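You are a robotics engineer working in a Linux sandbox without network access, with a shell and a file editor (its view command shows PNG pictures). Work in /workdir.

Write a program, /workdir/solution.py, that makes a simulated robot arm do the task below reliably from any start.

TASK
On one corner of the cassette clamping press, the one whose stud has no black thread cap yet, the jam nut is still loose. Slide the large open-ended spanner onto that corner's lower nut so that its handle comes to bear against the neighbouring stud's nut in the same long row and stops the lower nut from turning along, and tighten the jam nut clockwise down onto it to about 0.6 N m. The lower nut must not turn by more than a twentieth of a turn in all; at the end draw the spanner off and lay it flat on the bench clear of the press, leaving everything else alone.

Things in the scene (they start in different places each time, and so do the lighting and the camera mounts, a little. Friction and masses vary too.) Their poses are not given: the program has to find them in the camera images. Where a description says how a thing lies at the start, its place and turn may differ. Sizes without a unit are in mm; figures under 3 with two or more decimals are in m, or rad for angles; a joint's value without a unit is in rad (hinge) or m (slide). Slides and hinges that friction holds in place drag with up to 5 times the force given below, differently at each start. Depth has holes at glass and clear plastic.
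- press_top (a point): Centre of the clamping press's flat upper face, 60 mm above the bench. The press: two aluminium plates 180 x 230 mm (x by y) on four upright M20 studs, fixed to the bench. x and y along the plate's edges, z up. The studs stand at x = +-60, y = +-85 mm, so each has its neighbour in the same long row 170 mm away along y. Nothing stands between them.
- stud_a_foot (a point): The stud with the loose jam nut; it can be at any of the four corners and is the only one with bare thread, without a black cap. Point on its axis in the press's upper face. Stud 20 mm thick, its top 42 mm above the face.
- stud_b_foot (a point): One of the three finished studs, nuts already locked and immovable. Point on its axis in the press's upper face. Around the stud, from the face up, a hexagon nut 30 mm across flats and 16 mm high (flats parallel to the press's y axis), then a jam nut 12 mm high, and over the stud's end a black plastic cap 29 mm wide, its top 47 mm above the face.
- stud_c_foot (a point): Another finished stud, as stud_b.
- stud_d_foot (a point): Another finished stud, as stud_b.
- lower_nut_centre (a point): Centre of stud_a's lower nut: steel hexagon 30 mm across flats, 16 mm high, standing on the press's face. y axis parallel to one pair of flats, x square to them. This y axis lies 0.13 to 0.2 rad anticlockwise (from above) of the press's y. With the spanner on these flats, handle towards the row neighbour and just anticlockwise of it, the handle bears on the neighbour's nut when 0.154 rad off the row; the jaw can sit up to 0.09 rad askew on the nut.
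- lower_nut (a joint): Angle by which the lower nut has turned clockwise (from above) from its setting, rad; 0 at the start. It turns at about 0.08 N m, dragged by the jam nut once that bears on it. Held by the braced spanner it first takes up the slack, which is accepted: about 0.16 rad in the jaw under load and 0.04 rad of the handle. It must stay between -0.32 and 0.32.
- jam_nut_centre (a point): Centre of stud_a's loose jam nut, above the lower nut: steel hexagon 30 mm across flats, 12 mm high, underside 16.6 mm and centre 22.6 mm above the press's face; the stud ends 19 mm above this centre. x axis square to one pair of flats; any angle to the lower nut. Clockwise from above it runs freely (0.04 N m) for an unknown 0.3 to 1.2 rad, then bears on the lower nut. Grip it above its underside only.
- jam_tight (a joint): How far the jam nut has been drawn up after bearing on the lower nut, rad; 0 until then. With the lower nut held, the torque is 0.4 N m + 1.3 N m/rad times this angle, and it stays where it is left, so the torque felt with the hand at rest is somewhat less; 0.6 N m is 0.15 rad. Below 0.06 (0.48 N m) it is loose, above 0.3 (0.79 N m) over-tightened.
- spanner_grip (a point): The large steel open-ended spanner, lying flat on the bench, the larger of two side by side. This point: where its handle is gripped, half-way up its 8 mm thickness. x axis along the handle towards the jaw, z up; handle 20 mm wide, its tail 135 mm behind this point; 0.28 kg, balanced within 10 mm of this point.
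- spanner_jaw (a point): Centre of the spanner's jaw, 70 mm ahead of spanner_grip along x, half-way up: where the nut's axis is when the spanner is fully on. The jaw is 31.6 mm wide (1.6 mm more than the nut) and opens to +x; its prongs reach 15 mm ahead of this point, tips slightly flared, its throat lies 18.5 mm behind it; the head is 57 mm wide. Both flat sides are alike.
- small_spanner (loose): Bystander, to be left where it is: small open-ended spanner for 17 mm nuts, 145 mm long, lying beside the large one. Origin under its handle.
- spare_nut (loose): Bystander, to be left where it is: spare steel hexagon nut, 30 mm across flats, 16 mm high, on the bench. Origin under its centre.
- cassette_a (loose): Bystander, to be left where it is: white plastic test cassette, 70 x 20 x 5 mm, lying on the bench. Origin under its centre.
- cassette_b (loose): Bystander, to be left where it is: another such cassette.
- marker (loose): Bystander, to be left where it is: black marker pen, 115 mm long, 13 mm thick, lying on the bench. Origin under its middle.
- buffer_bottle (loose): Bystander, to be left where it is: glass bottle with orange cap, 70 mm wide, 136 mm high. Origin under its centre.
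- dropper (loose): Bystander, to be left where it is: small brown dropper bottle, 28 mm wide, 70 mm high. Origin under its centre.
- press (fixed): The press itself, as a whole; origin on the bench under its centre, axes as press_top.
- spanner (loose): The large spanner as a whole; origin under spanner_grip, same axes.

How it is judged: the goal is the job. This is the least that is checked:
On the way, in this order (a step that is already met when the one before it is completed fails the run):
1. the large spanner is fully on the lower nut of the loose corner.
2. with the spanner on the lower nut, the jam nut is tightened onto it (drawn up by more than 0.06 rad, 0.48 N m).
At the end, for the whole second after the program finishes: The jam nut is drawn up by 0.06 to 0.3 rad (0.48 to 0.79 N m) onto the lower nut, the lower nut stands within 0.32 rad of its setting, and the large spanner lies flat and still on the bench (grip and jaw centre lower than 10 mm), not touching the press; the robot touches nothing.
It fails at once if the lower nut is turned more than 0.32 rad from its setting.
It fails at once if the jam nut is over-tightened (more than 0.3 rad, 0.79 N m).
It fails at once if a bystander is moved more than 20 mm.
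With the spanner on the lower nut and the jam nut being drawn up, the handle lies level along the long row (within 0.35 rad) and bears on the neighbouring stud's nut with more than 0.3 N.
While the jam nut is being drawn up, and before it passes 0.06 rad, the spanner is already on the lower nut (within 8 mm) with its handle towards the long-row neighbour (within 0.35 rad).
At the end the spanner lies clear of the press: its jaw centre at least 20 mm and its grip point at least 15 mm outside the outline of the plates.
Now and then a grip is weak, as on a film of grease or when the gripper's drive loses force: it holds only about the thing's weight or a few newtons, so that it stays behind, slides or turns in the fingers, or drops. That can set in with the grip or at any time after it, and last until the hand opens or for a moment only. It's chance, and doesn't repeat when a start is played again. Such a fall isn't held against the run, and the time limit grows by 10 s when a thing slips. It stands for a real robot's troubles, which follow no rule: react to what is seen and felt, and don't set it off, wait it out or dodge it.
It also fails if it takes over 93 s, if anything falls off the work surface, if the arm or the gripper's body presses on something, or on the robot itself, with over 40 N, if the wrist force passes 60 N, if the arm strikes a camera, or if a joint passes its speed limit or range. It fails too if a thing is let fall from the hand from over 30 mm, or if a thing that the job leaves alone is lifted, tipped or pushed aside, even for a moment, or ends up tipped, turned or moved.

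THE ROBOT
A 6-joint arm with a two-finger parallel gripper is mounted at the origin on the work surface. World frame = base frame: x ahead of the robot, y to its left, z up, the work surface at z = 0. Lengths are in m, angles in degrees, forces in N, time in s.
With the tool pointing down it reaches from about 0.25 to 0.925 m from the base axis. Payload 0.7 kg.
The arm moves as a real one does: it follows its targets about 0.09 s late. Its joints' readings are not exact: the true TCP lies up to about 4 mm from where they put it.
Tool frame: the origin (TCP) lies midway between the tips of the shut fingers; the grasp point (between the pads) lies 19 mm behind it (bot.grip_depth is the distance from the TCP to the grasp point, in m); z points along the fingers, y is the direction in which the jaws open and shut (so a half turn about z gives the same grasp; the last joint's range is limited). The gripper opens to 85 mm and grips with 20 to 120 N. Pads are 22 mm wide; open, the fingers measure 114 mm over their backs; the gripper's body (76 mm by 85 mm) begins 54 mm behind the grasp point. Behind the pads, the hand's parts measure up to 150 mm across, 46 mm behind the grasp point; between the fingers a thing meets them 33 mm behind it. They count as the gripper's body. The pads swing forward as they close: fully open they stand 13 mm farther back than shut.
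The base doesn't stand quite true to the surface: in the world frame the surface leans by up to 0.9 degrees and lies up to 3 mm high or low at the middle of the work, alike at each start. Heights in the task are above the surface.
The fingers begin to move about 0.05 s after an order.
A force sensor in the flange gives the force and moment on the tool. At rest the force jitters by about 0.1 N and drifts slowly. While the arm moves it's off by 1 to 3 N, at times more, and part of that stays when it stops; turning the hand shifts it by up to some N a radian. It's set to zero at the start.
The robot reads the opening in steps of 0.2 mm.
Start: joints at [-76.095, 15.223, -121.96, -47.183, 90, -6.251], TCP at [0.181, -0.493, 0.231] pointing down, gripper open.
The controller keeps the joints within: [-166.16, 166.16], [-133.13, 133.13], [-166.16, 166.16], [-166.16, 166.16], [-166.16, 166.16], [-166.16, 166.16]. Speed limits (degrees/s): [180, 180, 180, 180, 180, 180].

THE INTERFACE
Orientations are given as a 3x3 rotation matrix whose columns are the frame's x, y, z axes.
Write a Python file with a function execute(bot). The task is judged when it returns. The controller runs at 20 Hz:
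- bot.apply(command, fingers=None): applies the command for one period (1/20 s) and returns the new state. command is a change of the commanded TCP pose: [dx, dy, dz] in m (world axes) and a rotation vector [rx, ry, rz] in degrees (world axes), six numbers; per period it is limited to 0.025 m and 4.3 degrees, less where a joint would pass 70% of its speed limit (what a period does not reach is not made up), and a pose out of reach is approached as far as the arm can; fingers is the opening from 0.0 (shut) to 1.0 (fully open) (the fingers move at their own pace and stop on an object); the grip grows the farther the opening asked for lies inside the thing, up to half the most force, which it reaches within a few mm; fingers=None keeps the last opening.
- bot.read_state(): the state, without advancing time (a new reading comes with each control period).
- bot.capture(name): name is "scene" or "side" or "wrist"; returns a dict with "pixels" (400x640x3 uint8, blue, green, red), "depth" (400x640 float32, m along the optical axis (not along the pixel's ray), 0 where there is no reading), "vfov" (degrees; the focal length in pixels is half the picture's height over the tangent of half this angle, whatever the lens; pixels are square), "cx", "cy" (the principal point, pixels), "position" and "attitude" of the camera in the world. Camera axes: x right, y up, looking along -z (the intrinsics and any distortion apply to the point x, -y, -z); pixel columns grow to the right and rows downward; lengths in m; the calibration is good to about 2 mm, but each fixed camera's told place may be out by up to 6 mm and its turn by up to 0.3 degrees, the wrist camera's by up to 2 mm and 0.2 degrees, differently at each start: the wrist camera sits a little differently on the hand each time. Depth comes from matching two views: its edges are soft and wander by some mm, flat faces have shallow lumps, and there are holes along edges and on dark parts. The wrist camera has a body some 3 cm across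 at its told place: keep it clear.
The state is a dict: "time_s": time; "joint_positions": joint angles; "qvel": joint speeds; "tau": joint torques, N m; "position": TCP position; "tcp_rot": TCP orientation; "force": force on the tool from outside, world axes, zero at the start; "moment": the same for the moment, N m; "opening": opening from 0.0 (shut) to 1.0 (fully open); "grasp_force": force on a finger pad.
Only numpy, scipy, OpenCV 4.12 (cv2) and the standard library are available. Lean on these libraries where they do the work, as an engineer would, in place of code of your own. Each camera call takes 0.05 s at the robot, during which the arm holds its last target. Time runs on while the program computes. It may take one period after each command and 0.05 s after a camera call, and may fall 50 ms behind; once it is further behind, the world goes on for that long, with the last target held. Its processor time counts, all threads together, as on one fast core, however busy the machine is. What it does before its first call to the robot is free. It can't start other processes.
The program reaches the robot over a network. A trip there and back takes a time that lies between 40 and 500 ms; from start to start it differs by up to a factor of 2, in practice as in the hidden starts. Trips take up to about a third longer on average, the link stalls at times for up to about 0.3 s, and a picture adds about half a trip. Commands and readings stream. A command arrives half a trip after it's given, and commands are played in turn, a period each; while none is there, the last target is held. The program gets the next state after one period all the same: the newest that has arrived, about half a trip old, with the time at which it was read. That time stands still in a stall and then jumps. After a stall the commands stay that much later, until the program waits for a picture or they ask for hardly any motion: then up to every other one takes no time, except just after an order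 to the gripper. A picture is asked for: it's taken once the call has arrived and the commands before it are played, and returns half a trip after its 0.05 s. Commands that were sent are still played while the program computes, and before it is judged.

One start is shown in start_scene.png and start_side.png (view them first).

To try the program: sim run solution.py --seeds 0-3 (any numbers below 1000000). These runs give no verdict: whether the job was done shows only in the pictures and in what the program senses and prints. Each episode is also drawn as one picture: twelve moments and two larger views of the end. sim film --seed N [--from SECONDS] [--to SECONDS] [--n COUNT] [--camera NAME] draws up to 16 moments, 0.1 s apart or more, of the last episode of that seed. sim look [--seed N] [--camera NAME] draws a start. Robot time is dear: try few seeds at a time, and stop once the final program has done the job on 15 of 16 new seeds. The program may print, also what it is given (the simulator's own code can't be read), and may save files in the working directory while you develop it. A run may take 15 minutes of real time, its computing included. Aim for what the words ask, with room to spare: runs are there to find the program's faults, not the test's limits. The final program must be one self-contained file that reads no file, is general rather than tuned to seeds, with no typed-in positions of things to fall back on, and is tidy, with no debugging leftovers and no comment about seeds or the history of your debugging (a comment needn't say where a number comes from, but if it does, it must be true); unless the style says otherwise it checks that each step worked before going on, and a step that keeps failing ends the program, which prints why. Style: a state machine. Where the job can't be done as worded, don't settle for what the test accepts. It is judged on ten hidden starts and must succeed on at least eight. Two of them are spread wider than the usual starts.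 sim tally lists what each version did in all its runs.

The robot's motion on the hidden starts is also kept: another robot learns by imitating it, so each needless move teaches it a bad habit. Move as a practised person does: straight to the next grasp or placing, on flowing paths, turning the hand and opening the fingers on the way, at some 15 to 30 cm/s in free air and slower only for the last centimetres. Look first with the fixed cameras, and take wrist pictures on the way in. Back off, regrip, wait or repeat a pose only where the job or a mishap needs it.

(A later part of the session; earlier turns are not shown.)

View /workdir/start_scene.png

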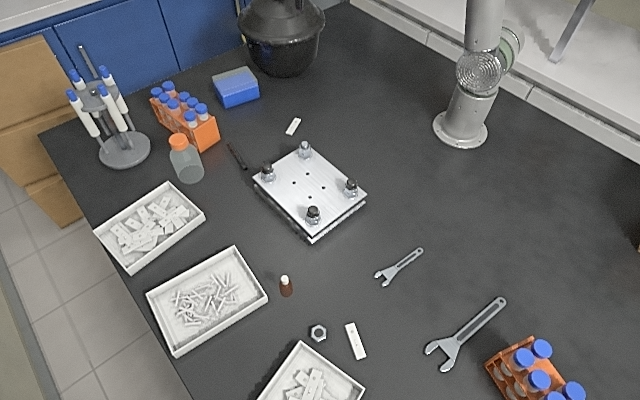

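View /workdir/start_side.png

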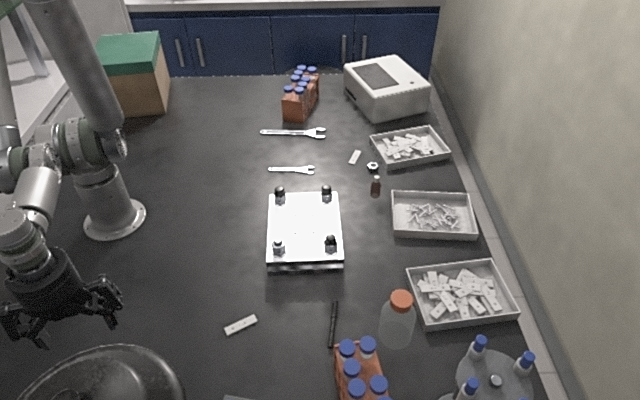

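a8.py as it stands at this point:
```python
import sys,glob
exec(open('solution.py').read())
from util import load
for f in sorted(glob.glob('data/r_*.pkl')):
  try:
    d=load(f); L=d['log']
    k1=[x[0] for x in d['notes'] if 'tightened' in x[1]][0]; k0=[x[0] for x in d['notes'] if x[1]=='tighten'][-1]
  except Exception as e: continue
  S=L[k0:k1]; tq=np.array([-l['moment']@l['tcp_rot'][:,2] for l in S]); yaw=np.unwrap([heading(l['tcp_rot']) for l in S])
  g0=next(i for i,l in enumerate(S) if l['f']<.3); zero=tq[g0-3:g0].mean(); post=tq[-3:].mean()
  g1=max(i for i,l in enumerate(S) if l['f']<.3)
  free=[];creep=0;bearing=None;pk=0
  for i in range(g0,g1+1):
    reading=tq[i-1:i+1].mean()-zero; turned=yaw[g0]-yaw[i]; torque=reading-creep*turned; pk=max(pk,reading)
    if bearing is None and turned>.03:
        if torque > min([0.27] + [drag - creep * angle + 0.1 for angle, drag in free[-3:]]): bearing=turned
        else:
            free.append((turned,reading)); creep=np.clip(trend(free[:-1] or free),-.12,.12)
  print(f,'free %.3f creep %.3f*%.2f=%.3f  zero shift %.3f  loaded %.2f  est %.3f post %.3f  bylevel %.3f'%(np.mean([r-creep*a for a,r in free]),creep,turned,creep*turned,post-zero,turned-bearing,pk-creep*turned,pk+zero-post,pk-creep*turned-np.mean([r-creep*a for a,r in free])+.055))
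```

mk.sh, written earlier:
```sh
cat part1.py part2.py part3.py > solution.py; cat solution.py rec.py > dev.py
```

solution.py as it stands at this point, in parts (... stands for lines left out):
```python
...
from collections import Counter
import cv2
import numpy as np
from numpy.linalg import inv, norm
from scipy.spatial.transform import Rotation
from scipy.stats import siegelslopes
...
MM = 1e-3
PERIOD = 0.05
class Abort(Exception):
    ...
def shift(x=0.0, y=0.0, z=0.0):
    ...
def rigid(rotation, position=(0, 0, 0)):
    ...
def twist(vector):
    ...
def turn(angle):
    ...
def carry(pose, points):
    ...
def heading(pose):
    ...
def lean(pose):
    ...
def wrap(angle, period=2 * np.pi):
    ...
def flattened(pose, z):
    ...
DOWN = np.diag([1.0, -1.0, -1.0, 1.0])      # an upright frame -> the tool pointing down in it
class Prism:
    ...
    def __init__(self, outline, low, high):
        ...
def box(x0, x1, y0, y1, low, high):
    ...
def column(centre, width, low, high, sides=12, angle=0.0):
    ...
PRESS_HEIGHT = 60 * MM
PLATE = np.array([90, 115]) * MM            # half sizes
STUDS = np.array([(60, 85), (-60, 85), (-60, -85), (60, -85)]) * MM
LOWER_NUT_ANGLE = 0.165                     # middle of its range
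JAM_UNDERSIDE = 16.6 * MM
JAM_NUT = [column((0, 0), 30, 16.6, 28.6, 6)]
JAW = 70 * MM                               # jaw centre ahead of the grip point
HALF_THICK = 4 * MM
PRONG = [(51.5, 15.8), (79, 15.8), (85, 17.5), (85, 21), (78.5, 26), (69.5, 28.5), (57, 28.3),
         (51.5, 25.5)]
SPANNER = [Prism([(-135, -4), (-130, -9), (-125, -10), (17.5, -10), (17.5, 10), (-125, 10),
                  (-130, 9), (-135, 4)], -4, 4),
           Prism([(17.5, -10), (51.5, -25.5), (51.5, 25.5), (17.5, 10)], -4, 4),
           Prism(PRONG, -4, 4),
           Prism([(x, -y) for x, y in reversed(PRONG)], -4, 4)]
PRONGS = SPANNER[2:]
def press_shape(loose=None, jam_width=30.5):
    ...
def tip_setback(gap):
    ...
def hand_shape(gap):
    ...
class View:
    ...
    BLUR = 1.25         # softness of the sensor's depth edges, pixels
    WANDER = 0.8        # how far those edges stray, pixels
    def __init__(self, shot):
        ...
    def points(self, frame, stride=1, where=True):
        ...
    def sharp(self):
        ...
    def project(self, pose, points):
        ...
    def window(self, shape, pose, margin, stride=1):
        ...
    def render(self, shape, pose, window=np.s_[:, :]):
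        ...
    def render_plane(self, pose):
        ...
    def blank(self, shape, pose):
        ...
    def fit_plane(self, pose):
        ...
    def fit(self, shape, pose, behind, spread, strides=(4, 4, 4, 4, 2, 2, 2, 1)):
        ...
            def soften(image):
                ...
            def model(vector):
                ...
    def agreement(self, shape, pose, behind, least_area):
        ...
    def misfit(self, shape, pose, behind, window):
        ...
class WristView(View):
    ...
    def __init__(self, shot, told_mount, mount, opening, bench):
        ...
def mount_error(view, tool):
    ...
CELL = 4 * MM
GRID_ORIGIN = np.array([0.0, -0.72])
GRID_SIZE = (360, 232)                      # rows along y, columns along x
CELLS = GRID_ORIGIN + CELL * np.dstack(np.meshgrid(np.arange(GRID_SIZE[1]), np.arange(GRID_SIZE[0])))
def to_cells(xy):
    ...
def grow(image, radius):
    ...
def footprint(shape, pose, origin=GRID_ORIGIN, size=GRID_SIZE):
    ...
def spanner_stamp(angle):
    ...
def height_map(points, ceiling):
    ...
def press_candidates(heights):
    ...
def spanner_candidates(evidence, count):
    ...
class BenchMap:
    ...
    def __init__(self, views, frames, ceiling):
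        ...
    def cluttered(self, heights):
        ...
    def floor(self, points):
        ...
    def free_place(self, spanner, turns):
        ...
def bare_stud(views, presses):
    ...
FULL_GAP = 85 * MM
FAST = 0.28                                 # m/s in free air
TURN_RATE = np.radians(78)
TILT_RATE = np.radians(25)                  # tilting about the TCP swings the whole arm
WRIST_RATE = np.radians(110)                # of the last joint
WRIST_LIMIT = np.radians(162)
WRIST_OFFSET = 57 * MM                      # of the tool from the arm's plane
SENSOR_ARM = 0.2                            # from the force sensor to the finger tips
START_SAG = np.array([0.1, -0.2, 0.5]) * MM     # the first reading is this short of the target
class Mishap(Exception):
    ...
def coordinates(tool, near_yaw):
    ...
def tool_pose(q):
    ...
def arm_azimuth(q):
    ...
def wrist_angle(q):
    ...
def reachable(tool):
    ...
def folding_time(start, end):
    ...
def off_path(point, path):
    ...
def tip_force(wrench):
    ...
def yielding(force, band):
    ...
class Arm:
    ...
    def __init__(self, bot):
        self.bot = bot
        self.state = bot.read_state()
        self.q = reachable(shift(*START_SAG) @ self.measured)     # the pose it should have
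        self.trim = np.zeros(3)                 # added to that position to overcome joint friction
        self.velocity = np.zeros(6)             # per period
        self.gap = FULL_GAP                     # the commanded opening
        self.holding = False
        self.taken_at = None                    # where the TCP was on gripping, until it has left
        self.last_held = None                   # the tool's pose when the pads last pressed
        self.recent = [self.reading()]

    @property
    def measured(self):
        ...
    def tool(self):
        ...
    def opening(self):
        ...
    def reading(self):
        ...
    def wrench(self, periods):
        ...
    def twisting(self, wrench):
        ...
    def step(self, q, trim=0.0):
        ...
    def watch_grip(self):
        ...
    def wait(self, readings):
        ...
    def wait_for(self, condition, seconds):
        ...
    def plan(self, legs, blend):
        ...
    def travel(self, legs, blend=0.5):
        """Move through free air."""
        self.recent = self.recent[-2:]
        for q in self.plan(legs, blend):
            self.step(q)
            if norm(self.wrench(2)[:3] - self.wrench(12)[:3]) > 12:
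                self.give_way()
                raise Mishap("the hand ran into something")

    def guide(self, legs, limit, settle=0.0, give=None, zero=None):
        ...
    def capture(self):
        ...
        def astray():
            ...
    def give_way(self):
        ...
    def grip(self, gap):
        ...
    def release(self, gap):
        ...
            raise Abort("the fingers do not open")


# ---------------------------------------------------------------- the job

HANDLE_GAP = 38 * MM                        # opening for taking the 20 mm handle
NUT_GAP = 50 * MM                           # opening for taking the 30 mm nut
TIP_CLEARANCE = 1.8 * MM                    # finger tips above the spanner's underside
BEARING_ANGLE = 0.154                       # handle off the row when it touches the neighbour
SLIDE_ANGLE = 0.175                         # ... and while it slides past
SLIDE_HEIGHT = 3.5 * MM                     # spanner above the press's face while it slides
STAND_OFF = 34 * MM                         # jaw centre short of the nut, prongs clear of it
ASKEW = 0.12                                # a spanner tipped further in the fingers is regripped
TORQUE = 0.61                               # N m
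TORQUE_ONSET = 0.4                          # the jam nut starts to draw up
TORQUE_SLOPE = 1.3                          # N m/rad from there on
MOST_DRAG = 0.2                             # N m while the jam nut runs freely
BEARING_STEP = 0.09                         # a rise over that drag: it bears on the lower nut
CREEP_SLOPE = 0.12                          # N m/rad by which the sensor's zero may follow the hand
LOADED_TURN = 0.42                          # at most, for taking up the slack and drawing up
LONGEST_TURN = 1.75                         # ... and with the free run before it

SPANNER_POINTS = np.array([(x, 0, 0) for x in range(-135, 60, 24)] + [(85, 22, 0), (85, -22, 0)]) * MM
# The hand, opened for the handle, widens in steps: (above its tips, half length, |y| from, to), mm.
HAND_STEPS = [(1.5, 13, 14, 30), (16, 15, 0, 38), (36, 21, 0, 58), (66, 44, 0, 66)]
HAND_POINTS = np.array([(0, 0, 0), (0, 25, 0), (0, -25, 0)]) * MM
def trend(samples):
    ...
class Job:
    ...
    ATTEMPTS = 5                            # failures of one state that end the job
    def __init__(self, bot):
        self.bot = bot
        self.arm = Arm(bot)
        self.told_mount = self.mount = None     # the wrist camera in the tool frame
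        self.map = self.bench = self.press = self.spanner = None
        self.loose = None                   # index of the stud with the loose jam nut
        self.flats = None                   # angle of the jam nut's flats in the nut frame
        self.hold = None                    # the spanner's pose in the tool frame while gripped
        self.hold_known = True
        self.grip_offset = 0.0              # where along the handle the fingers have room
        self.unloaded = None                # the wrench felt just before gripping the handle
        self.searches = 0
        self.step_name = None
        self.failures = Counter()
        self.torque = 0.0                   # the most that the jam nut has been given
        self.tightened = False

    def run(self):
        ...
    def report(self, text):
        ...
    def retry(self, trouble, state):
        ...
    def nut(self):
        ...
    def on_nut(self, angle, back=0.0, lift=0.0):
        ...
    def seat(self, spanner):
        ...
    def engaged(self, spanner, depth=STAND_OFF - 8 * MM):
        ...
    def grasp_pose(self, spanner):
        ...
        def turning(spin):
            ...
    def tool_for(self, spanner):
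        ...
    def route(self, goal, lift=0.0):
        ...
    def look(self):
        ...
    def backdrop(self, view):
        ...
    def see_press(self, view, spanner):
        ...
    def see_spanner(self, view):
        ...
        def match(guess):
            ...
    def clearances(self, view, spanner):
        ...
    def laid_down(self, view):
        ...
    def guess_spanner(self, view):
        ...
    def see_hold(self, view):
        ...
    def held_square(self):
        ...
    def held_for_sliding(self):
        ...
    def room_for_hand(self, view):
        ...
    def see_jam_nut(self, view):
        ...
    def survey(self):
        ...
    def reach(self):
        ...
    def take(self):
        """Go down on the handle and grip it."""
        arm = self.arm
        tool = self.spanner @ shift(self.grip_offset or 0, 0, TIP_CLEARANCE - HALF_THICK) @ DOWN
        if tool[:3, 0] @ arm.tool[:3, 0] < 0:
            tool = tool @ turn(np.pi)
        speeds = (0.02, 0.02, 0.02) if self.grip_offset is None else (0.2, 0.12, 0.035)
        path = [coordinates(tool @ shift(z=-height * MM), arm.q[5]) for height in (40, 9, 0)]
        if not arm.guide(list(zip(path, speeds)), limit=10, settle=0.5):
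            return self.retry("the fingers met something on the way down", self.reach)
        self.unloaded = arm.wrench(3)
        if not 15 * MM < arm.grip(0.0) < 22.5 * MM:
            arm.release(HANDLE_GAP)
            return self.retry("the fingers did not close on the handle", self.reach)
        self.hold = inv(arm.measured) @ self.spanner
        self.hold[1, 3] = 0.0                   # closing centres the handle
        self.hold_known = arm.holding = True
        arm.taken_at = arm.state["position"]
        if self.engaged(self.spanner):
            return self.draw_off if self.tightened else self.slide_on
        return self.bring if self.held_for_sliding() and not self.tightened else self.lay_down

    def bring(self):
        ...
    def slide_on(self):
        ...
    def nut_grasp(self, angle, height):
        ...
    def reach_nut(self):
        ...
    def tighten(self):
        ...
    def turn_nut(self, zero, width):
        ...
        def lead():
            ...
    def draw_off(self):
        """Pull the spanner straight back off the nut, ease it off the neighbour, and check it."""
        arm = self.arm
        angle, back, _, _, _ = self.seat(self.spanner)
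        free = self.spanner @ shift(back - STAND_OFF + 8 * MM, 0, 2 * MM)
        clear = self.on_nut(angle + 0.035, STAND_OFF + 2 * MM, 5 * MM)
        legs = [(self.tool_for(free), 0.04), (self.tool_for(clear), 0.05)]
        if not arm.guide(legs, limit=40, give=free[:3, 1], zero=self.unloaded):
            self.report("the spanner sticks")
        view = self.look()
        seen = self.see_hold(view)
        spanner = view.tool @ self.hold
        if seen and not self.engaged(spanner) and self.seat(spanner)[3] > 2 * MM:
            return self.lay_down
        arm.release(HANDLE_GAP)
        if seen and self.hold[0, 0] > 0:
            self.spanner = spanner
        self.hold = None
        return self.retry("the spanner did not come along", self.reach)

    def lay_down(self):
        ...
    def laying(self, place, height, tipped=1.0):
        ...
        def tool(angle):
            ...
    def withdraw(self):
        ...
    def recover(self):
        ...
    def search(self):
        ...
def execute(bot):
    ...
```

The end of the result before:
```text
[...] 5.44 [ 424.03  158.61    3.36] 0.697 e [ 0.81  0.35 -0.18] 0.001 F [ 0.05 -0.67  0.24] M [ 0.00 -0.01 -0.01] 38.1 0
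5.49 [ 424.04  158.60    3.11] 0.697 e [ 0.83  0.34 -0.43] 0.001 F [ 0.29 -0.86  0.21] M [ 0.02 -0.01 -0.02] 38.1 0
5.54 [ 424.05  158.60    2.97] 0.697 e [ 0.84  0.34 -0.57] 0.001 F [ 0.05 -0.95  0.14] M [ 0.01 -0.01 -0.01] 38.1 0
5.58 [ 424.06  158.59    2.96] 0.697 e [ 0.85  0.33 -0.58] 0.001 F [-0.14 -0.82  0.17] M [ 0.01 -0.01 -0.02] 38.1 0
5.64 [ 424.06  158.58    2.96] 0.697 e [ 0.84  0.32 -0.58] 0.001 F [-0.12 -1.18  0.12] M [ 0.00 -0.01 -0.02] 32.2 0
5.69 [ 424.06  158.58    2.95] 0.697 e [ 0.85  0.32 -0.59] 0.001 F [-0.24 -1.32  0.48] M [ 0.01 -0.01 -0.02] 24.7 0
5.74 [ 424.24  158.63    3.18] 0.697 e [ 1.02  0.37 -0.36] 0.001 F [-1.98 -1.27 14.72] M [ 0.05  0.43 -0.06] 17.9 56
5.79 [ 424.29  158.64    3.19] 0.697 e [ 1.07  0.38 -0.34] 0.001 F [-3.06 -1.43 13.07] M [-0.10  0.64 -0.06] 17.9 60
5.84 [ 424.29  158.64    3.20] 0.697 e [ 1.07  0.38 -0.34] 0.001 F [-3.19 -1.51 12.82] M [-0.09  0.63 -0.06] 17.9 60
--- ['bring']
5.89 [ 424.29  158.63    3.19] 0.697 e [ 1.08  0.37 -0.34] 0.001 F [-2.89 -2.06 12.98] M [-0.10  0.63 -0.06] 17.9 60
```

```bash
cd /workdir && python3 - <<'E'
def rep(a,b):
    global s
    assert s.count(a)==1,(s.count(a),a); s=s.replace(a,b)
s=open('part3.py').read()
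rep('''        self.recent = [self.reading()]
''','''        self.recent = [self.reading()]
        self.unloaded = self.reading()          # the wrench felt just before gripping the handle
''')
rep('''        self.unloaded = None                # the wrench felt just before gripping the handle
''','')
rep('''        """Move through free air."""''','''        """Move through free air. A sudden force is a knock, unless the hand is just unloading."""''')
rep('''            if norm(self.wrench(2)[:3] - self.wrench(12)[:3]) > 12:
''','''            changes = self.wrench(2) - [self.wrench(12), self.unloaded]
            if norm(changes[:, :3], axis=1).min() > 12:
''')
rep('self.unloaded = arm.wrench(3)','arm.unloaded = arm.wrench(3)')
rep('zero=self.unloaded','zero=arm.unloaded')
rep('TIP_CLEARANCE = 1.8 * MM','TIP_CLEARANCE = 2.3 * MM')
rep('CREEP_SLOPE = 0.12  ','CREEP_SLOPE = 0.22  ')
open('part3.py','w').write(s)
E
sh mk.sh; grep -n unloaded solution.py inj.py rec.py; sed -i 's/-.12,.12/-.22,.22/' a8.py; python3 a8.py | cut -c8-; sim run dev.py --seeds 22-23
```

```text
solution.py:535:        self.unloaded = self.reading()          # the wrench felt just before gripping the handle
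solution.py:619:            changes = self.wrench(2) - [self.wrench(12), self.unloaded]
solution.py:1018:        arm.unloaded = arm.wrench(3)
solution.py:1161:        if not arm.guide(legs, limit=40, give=free[:3, 1], zero=arm.unloaded):
855992.pkl free 0.042 creep -0.004*1.42=-0.005  zero shift -0.004  loaded 0.35  est 0.607 post 0.606  bylevel 0.620
856243.pkl free 0.058 creep -0.012*1.20=-0.014  zero shift -0.008  loaded 0.36  est 0.603 post 0.597  bylevel 0.600
861361.pkl free 0.040 creep -0.059*1.09=-0.064  zero shift -0.060  loaded 0.30  est 0.597 post 0.593  bylevel 0.611
863097.pkl free 0.035 creep 0.137*0.85=0.117  zero shift 0.077  loaded 0.31  est 0.559 post 0.599  bylevel 0.579
863600.pkl free 0.035 creep -0.027*0.91=-0.025  zero shift -0.027  loaded 0.31  est 0.622 post 0.624  bylevel 0.642
864530.pkl free 0.062 creep 0.007*0.71=0.005  zero shift 0.032  loaded 0.31  est 0.601 post 0.573  bylevel 0.594
864673.pkl free 0.042 creep 0.007*0.94=0.007  zero shift -0.052  loaded 0.43  est 0.622 post 0.680  bylevel 0.636
867831.pkl free 0.048 creep -0.050*1.22=-0.061  zero shift -0.026  loaded 0.30  est 0.624 post 0.590  bylevel 0.631
867909.pkl free 0.032 creep -0.011*0.76=-0.009  zero shift -0.021  loaded 0.40  est 0.627 post 0.639  bylevel 0.650
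868014.pkl free 0.042 creep 0.190*1.36=0.259  zero shift 0.216  loaded 0.24  est 0.518 post 0.562  bylevel 0.532
869172.pkl free 0.036 creep 0.038*1.42=0.054  zero shift 0.053  loaded 0.36  est 0.596 post 0.597  bylevel 0.615
873737.pkl free 0.028 creep -0.018*1.54=-0.028  zero shift -0.016  loaded 0.39  est 0.606 post 0.594  bylevel 0.633
874101.pkl free 0.058 creep 0.006*1.50=0.010  zero shift 0.059  loaded 0.32  est 0.635 post 0.585  bylevel 0.632
874437.pkl free 0.038 creep 0.051*1.55=0.079  zero shift 0.047  loaded 0.35  est 0.582 post 0.614  bylevel 0.600
877593.pkl free 0.042 creep 0.010*1.51=0.015  zero shift -0.006  loaded 0.33  est 0.581 post 0.601  bylevel 0.594
880019.pkl free 0.054 creep -0.004*1.21=-0.005  zero shift -0.007  loaded 0.33  est 0.594 post 0.596  bylevel 0.595
880338.pkl free 0.037 creep 0.039*1.06=0.042  zero shift 0.010  loaded 0.33  est 0.564 post 0.596  bylevel 0.582
880807.pkl free 0.047 creep -0.018*0.74=-0.013  zero shift -0.010  loaded 0.32  est 0.609 post 0.605  bylevel 0.617
885630.pkl free 0.058 creep 0.034*1.31=0.045  zero shift 0.016  loaded 0.32  est 0.588 post 0.617  bylevel 0.585
885933.pkl free 0.042 creep -0.034*1.30=-0.043  zero shift -0.113  loaded 0.28  est 0.592 post 0.661  bylevel 0.604
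890349.pkl free 0.061 creep 0.020*0.81=0.016  zero shift 0.003  loaded 0.27  est 0.598 post 0.611  bylevel 0.591
895050.pkl free 0.049 creep -0.098*1.26=-0.123  zero shift -0.122  loaded 0.36  est 0.643 post 0.643  bylevel 0.650
seed 22: ran (28.02 s, 1.28 s of it while the program computed)
  peaks (forces smoothed over 0.04 s; joint_speed as a share of its limit): {'wrist_N': 14.92, 'joint_speed': 0.5}
  printed:
      0.0 s  survey
      0.0 s  reach
      3.9 s  take seat -0.948 back -162.2 side 164.8 lift -59.6 lean 0.004
      5.9 s  bring
      9.3 s  slide_on seat 0.175 back 30.1 side -0.2 lift 4.1 lean 0.002 hold [-0.9  0.1 -2.3] rev 0 pitch -0.005 yaw 0.000
     12.0 s  reach_nut seat 0.152 back -0.0 side -0.0 lift 0.0 lean 0.000
     13.0 s  tighten seat 0.160 back -0.5 side 0.2 lift -0.5 lean 0.000
     18.5 s  the jam nut is tightened to 0.62 N m
     18.5 s  reach
     19.9 s  take seat 0.153 back -0.8 side -0.3 lift -0.0 lean 0.000
     21.4 s  draw_off seat 0.153 back -0.8 side -0.2 lift -0.0 lean 0.000 hold [ 0.8  0.  -1.4] rev 0 pitch 0.001 yaw -0.001
     22.8 s  lay_down seat 0.185 back 35.8 side -0.0 lift 6.0 lean 0.013 hold [ 0.7  0.  -1.4] rev 0 pitch -0.010 yaw 0.001
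     25.6 s  withdraw
     26.6 s  done seat 0.189 back -5.0 side 142.0 lift -59.5 lean 0.000
    /workdir/data/r_873737.pkl
seed 23: ran (28.57 s, 1.32 s of it while the program computed)
  peaks (forces smoothed over 0.04 s; joint_speed as a share of its limit): {'wrist_N': 14.58, 'joint_speed': 0.57}
  printed:
      0.0 s  survey
      0.0 s  reach
      4.5 s  take seat -2.299 back 127.1 side 222.4 lift -64.7 lean 0.004
      6.3 s  bring
     10.4 s  slide_on seat 0.175 back 30.1 side -0.2 lift 4.2 lean 0.002 hold [ 0.4  0.1 -2.1] rev 0 pitch -0.006 yaw -0.003
     13.1 s  reach_nut seat 0.152 back -0.0 side 0.0 lift 0.0 lean 0.000
     14.1 s  tighten seat 0.156 back 0.1 side -0.8 lift -0.5 lean 0.000
     18.9 s  the jam nut is tightened to 0.60 N m
     18.9 s  reach
     20.2 s  take seat 0.154 back -0.1 side -0.0 lift -0.1 lean 0.000
     21.9 s  draw_off seat 0.154 back -0.1 side -0.1 lift -0.1 lean 0.000 hold [ 0.2  0.  -1.4] rev 0 pitch 0.001 yaw -0.001
     23.1 s  lay_down seat 0.191 back 34.3 side 0.6 lift 5.5 lean 0.012 hold [ 0.3  0.1 -1.8] rev 0 pitch -0.007 yaw -0.002
     26.2 s  withdraw
     27.2 s  done seat 0.191 back 21.8 side 147.6 lift -59.6 lean 0.001
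    /workdir/data/r_868014.pkl
seed 22 drawn, picture: /workdir/pics/film_52_22.png
seed 23 drawn, picture: /workdir/pics/film_52_23.png
2 run
```

```bash
cd /workdir && md5sum solution.py && sim run solution.py --seeds 24-27 > v1.txt; grep -vE " s  (survey|reach|take|bring|slide_on|reach_nut|tighten|draw_off|lay_down|withdraw)$|printed" v1.txt
```

```text
575b0d58ad757fad21c5f91d5b96fcc3  solution.py
seed 24: ran (31.85 s, 1.32 s of it while the program computed)
  peaks (forces smoothed over 0.04 s; joint_speed as a share of its limit): {'wrist_N': 13.05, 'joint_speed': 0.47}
     18.9 s  the jam nut is tightened to 0.60 N m
     22.2 s  the grip is weak
     22.2 s  recover
     30.5 s  done
seed 25: ran (31.24 s, 1.48 s of it while the program computed)
  peaks (forces smoothed over 0.04 s; joint_speed as a share of its limit): {'wrist_N': 13.24, 'joint_speed': 0.48}
     18.1 s  the jam nut is tightened to 0.63 N m
     22.0 s  the spanner did not come along
     29.9 s  done
seed 26: ran (27.0 s, 1.07 s of it while the program computed)
  peaks (forces smoothed over 0.04 s; joint_speed as a share of its limit): {'wrist_N': 13.98, 'joint_speed': 0.45}
     17.9 s  the jam nut is tightened to 0.61 N m
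     25.7 s  done
seed 27: ran (28.07 s, 1.06 s of it while the program computed)
  peaks (forces smoothed over 0.04 s; joint_speed as a share of its limit): {'wrist_N': 14.24, 'joint_speed': 0.51}
     18.4 s  the jam nut is tightened to 0.62 N m
     26.7 s  done
seed 24 drawn, picture: /workdir/pics/film_56_24.png
seed 25 drawn, picture: /workdir/pics/film_56_25.png
seed 26 drawn, picture: /workdir/pics/film_56_26.png
seed 27 drawn, picture: /workdir/pics/film_56_27.png
4 run
```

View /workdir/pics/film_56_25.png

```bash
cd /workdir && sim run solution.py --seeds 28-31 > v2.txt; grep -vE " s  (survey|reach|take|bring|slide_on|reach_nut|tighten|draw_off|lay_down|withdraw)$|printed" v2.txt
```

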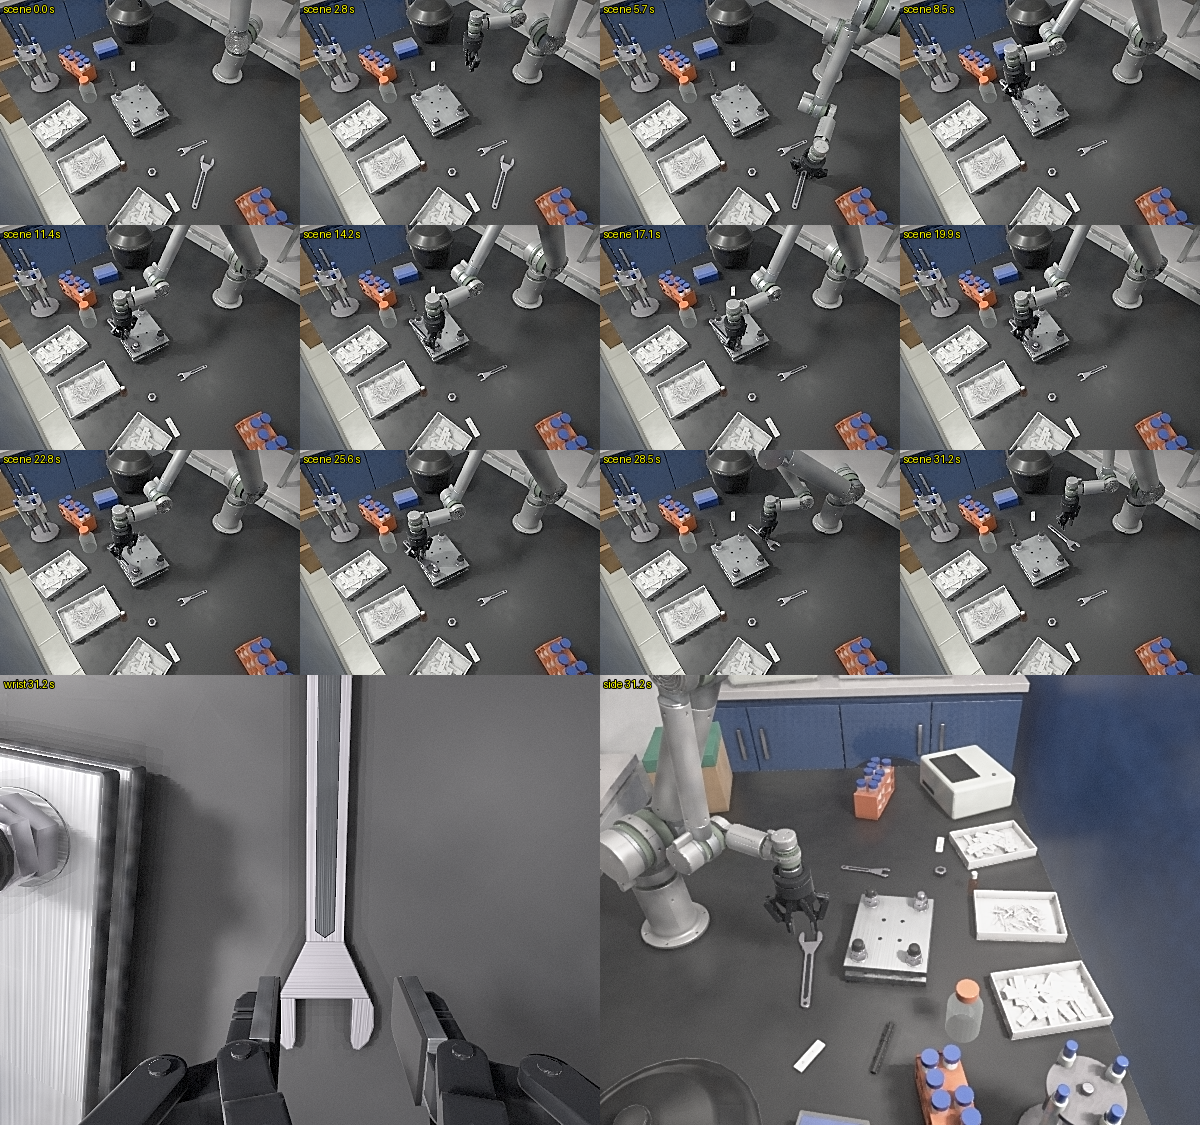

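```text
seed 28: ran (27.21 s, 1.18 s of it while the program computed)
  peaks (forces smoothed over 0.04 s; joint_speed as a share of its limit): {'wrist_N': 13.72, 'joint_speed': 0.47}
     18.2 s  the jam nut is tightened to 0.63 N m
     25.9 s  done
seed 29: ran (27.55 s, 1.12 s of it while the program computed)
  peaks (forces smoothed over 0.04 s; joint_speed as a share of its limit): {'wrist_N': 13.63, 'joint_speed': 0.52}
     17.7 s  the jam nut is tightened to 0.63 N m
     26.2 s  done
seed 30: ran (29.18 s, 1.1 s of it while the program computed)
  peaks (forces smoothed over 0.04 s; joint_speed as a share of its limit): {'wrist_N': 17.69, 'joint_speed': 0.59}
     19.7 s  the jam nut is tightened to 0.59 N m
     27.9 s  done
seed 31: ran (30.59 s, 0.99 s of it while the program computed)
  peaks (forces smoothed over 0.04 s; joint_speed as a share of its limit): {'wrist_N': 14.65, 'joint_speed': 0.49}
      5.8 s  the grip is weak
      5.8 s  recover
     21.1 s  the jam nut is tightened to 0.62 N m
     29.3 s  done
seed 28 drawn, picture: /workdir/pics/film_60_28.png
seed 29 drawn, picture: /workdir/pics/film_60_29.png
seed 30 drawn, picture: /workdir/pics/film_60_30.png
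seed 31 drawn, picture: /workdir/pics/film_60_31.png
4 run
```

```bash
cd /workdir && sed -n '/seed 25: ran/,/done/p' v1.txt; sim film --seed 25 --from 20.6 --to 23.0 --n 12 --camera wrist
```

```bash
cd /workdir && sim run solution.py --seeds 32-35 > v3.txt; grep -vE " s  (survey|reach|take|bring|slide_on|reach_nut|tighten|draw_off|lay_down|withdraw)$|printed" v3.txt
```

```text
seed 25: ran (31.24 s, 1.48 s of it while the program computed)
  peaks (forces smoothed over 0.04 s; joint_speed as a share of its limit): {'wrist_N': 13.24, 'joint_speed': 0.48}
  printed:
      0.0 s  survey
      0.0 s  reach
      4.6 s  take
      6.1 s  bring
      9.9 s  slide_on
     12.6 s  reach_nut
     13.6 s  tighten
     18.1 s  the jam nut is tightened to 0.63 N m
     18.1 s  reach
     18.9 s  take
     20.4 s  draw_off
     22.0 s  the spanner did not come along
     22.0 s  reach
     22.8 s  take
     24.3 s  draw_off
     25.6 s  lay_down
     28.9 s  withdraw
     29.9 s  done
picture: /workdir/pics/part_4_25.png
```

```text
seed 32: ran (27.21 s, 1.1 s of it while the program computed)
  peaks (forces smoothed over 0.04 s; joint_speed as a share of its limit): {'wrist_N': 12.01, 'joint_speed': 0.5}
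     18.0 s  the jam nut is tightened to 0.61 N m
     25.9 s  done
seed 33: ran (27.81 s, 1.07 s of it while the program computed)
  peaks (forces smoothed over 0.04 s; joint_speed as a share of its limit): {'wrist_N': 14.49, 'joint_speed': 0.48}
     18.7 s  the jam nut is tightened to 0.60 N m
     26.5 s  done
seed 34: ran (27.77 s, 1.15 s of it while the program computed)
  peaks (forces smoothed over 0.04 s; joint_speed as a share of its limit): {'wrist_N': 10.73, 'joint_speed': 0.48}
     18.7 s  the jam nut is tightened to 0.61 N m
     26.4 s  done
seed 35: ran (28.42 s, 1.04 s of it while the program computed)
  peaks (forces smoothed over 0.04 s; joint_speed as a share of its limit): {'wrist_N': 11.14, 'joint_speed': 0.56}
     18.2 s  the jam nut is tightened to 0.61 N m
     27.1 s  done
seed 32 drawn, picture: /workdir/pics/film_64_32.png
seed 33 drawn, picture: /workdir/pics/film_64_33.png
seed 34 drawn, picture: /workdir/pics/film_64_34.png
seed 35 drawn, picture: /workdir/pics/film_64_35.png
4 run
```

View /workdir/pics/part_4_25.png

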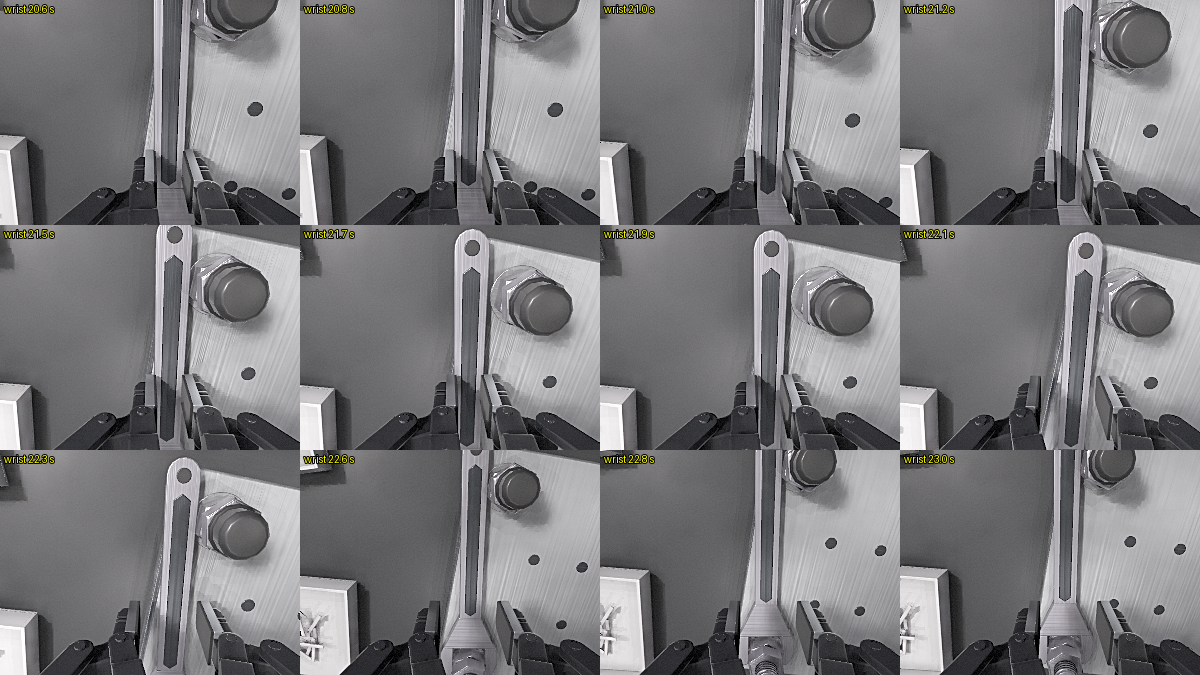

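```bash
cd /workdir && sim run solution.py --seeds 36-39 > v4.txt; grep -vE " s  (survey|reach|take|bring|slide_on|reach_nut|tighten|draw_off|lay_down|withdraw)$|printed" v4.txt; sim tally | tail -8; md5sum solution.py
python3 - <<'E'
import cv2,glob,numpy as np
ims=[]
for s in range(24,40):
    f=sorted(glob.glob(f'/workdir/pics/film_*_{s}.png'))[-1]; im=cv2.imread(f)
    t=cv2.resize(im[675:,600:][100:400,50:500],(450,300)); cv2.putText(t,str(s),(5,25),0,.8,(0,255,255),2); ims.append(t)
cv2.imwrite('/workdir/m.png',np.vstack([np.hstack(ims[i:i+4]) for i in range(0,16,4)]))
E
```

```text
seed 36: ran (27.82 s, 1.17 s of it while the program computed)
  peaks (forces smoothed over 0.04 s; joint_speed as a share of its limit): {'wrist_N': 12.76, 'joint_speed': 0.48}
     18.6 s  the jam nut is tightened to 0.59 N m
     26.5 s  done
seed 37: ran (27.74 s, 1.07 s of it while the program computed)
  peaks (forces smoothed over 0.04 s; joint_speed as a share of its limit): {'wrist_N': 14.07, 'joint_speed': 0.47}
     18.1 s  the jam nut is tightened to 0.63 N m
     26.4 s  done
seed 38: ran (28.18 s, 1.07 s of it while the program computed)
  peaks (forces smoothed over 0.04 s; joint_speed as a share of its limit): {'wrist_N': 10.82, 'joint_speed': 0.46}
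     18.1 s  the jam nut is tightened to 0.63 N m
     26.9 s  done
seed 39: ran (27.17 s, 1.16 s of it while the program computed)
  peaks (forces smoothed over 0.04 s; joint_speed as a share of its limit): {'wrist_N': 13.0, 'joint_speed': 0.49}
     17.5 s  the jam nut is tightened to 0.63 N m
     25.8 s  done
seed 36 drawn, picture: /workdir/pics/film_68_36.png
seed 37 drawn, picture: /workdir/pics/film_68_37.png
seed 38 drawn, picture: /workdir/pics/film_68_38.png
seed 39 drawn, picture: /workdir/pics/film_68_39.png
4 run
version 11, devinj.py: 2 runs, on seeds 0,2; peak wrist force 61 N, highest fall 1 mm, largest shift of a thing to be left alone 0 mm
version 12, devinj.py: 1 runs, on seeds 2; peak wrist force 13 N, highest fall 0 mm, largest shift of a thing to be left alone 0 mm
version 13, dev.py: 6 runs, on seeds 10-15; peak wrist force 19 N, highest fall 0 mm, largest shift of a thing to be left alone 0 mm
version 14, dev.py: 4 runs, on seeds 16-19; peak wrist force 19 N, highest fall 0 mm, largest shift of a thing to be left alone 0 mm
version 15, solution.py: 4 runs, on seeds 20-23; peak wrist force 16 N, highest fall 0 mm, largest shift of a thing to be left alone 0 mm
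version 16, dev.py: 2 runs, on seeds 22-23; peak wrist force 17 N, highest fall 0 mm, largest shift of a thing to be left alone 0 mm
version 17, dev.py: 2 runs, on seeds 22-23; peak wrist force 15 N, highest fall 0 mm, largest shift of a thing to be left alone 0 mm
version 18, solution.py as it stands: 16 runs, on seeds 24-39; peak wrist force 18 N, highest fall 0 mm, largest shift of a thing to be left alone 0 mm
575b0d58ad757fad21c5f91d5b96fcc3  solution.py
```

View /workdir/m.png

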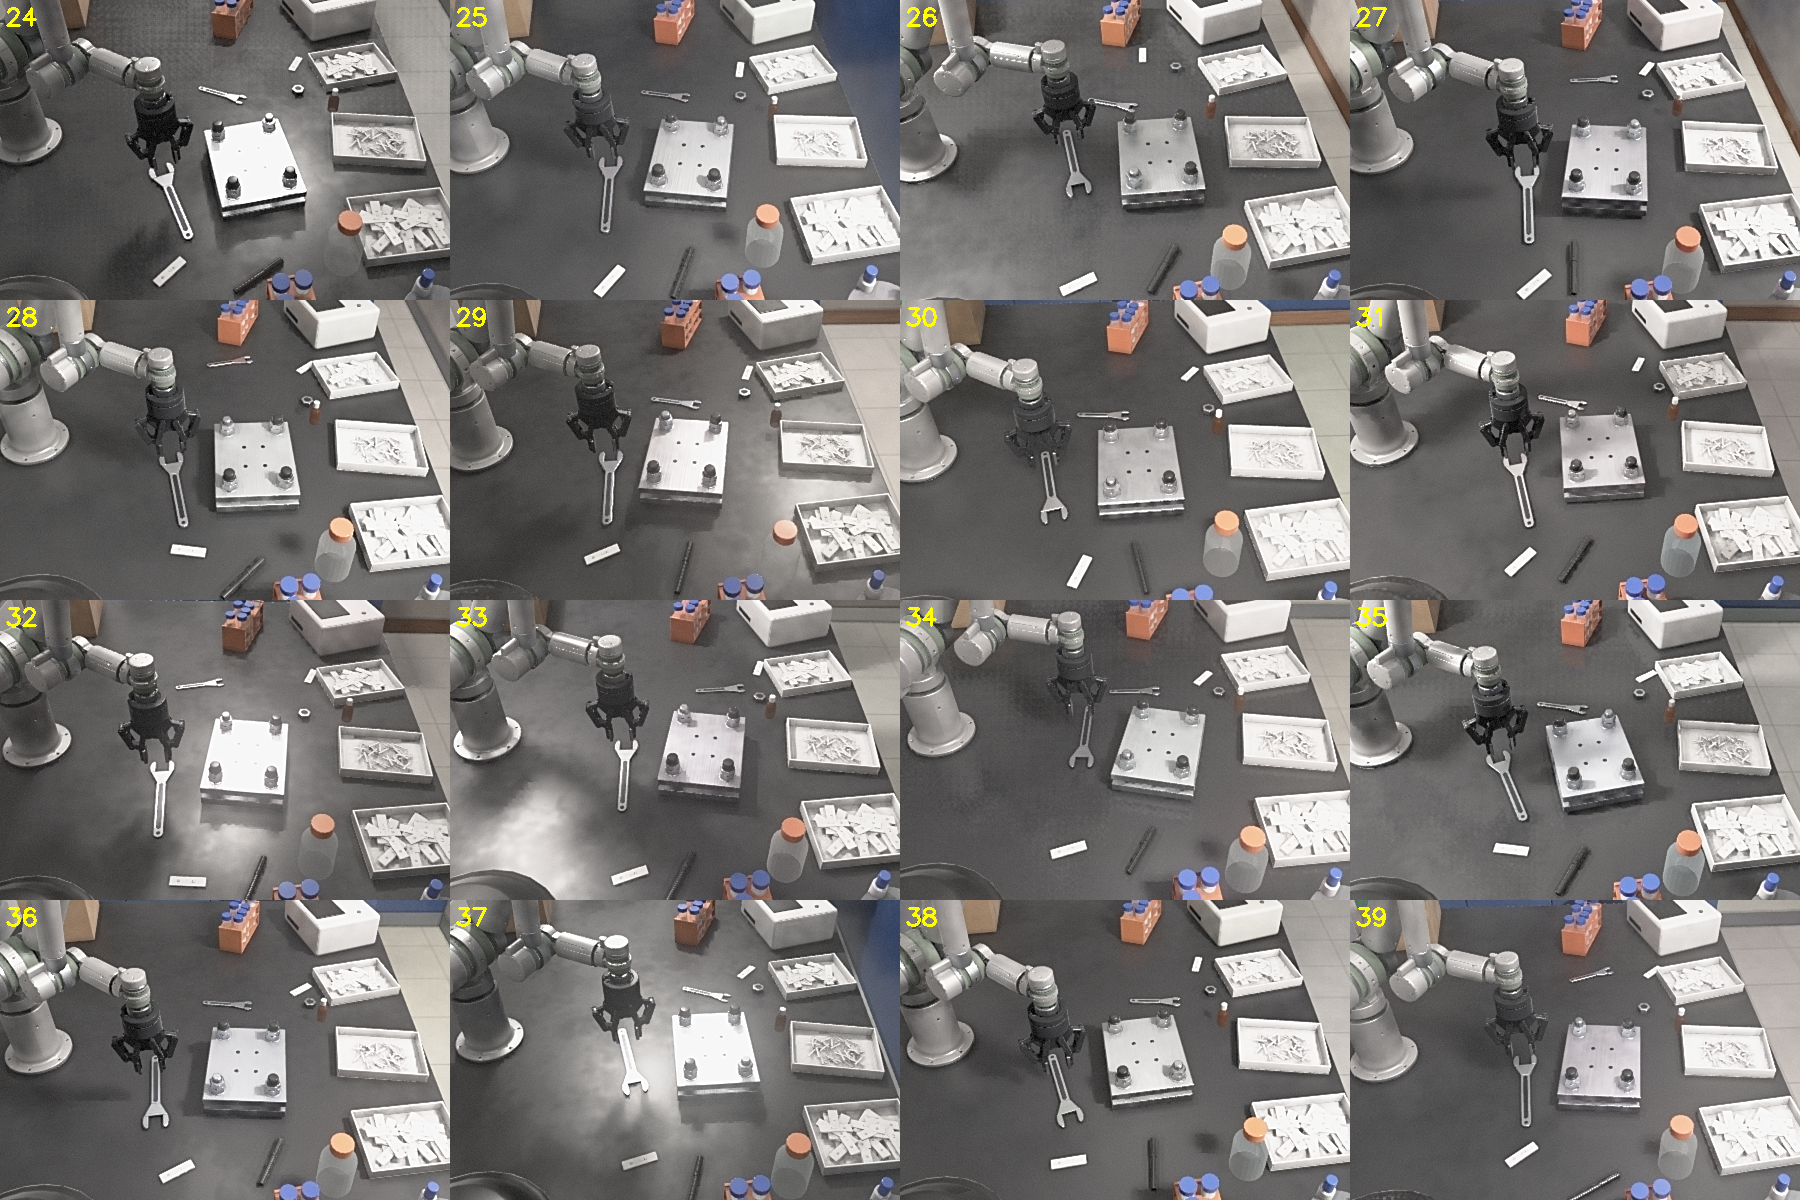

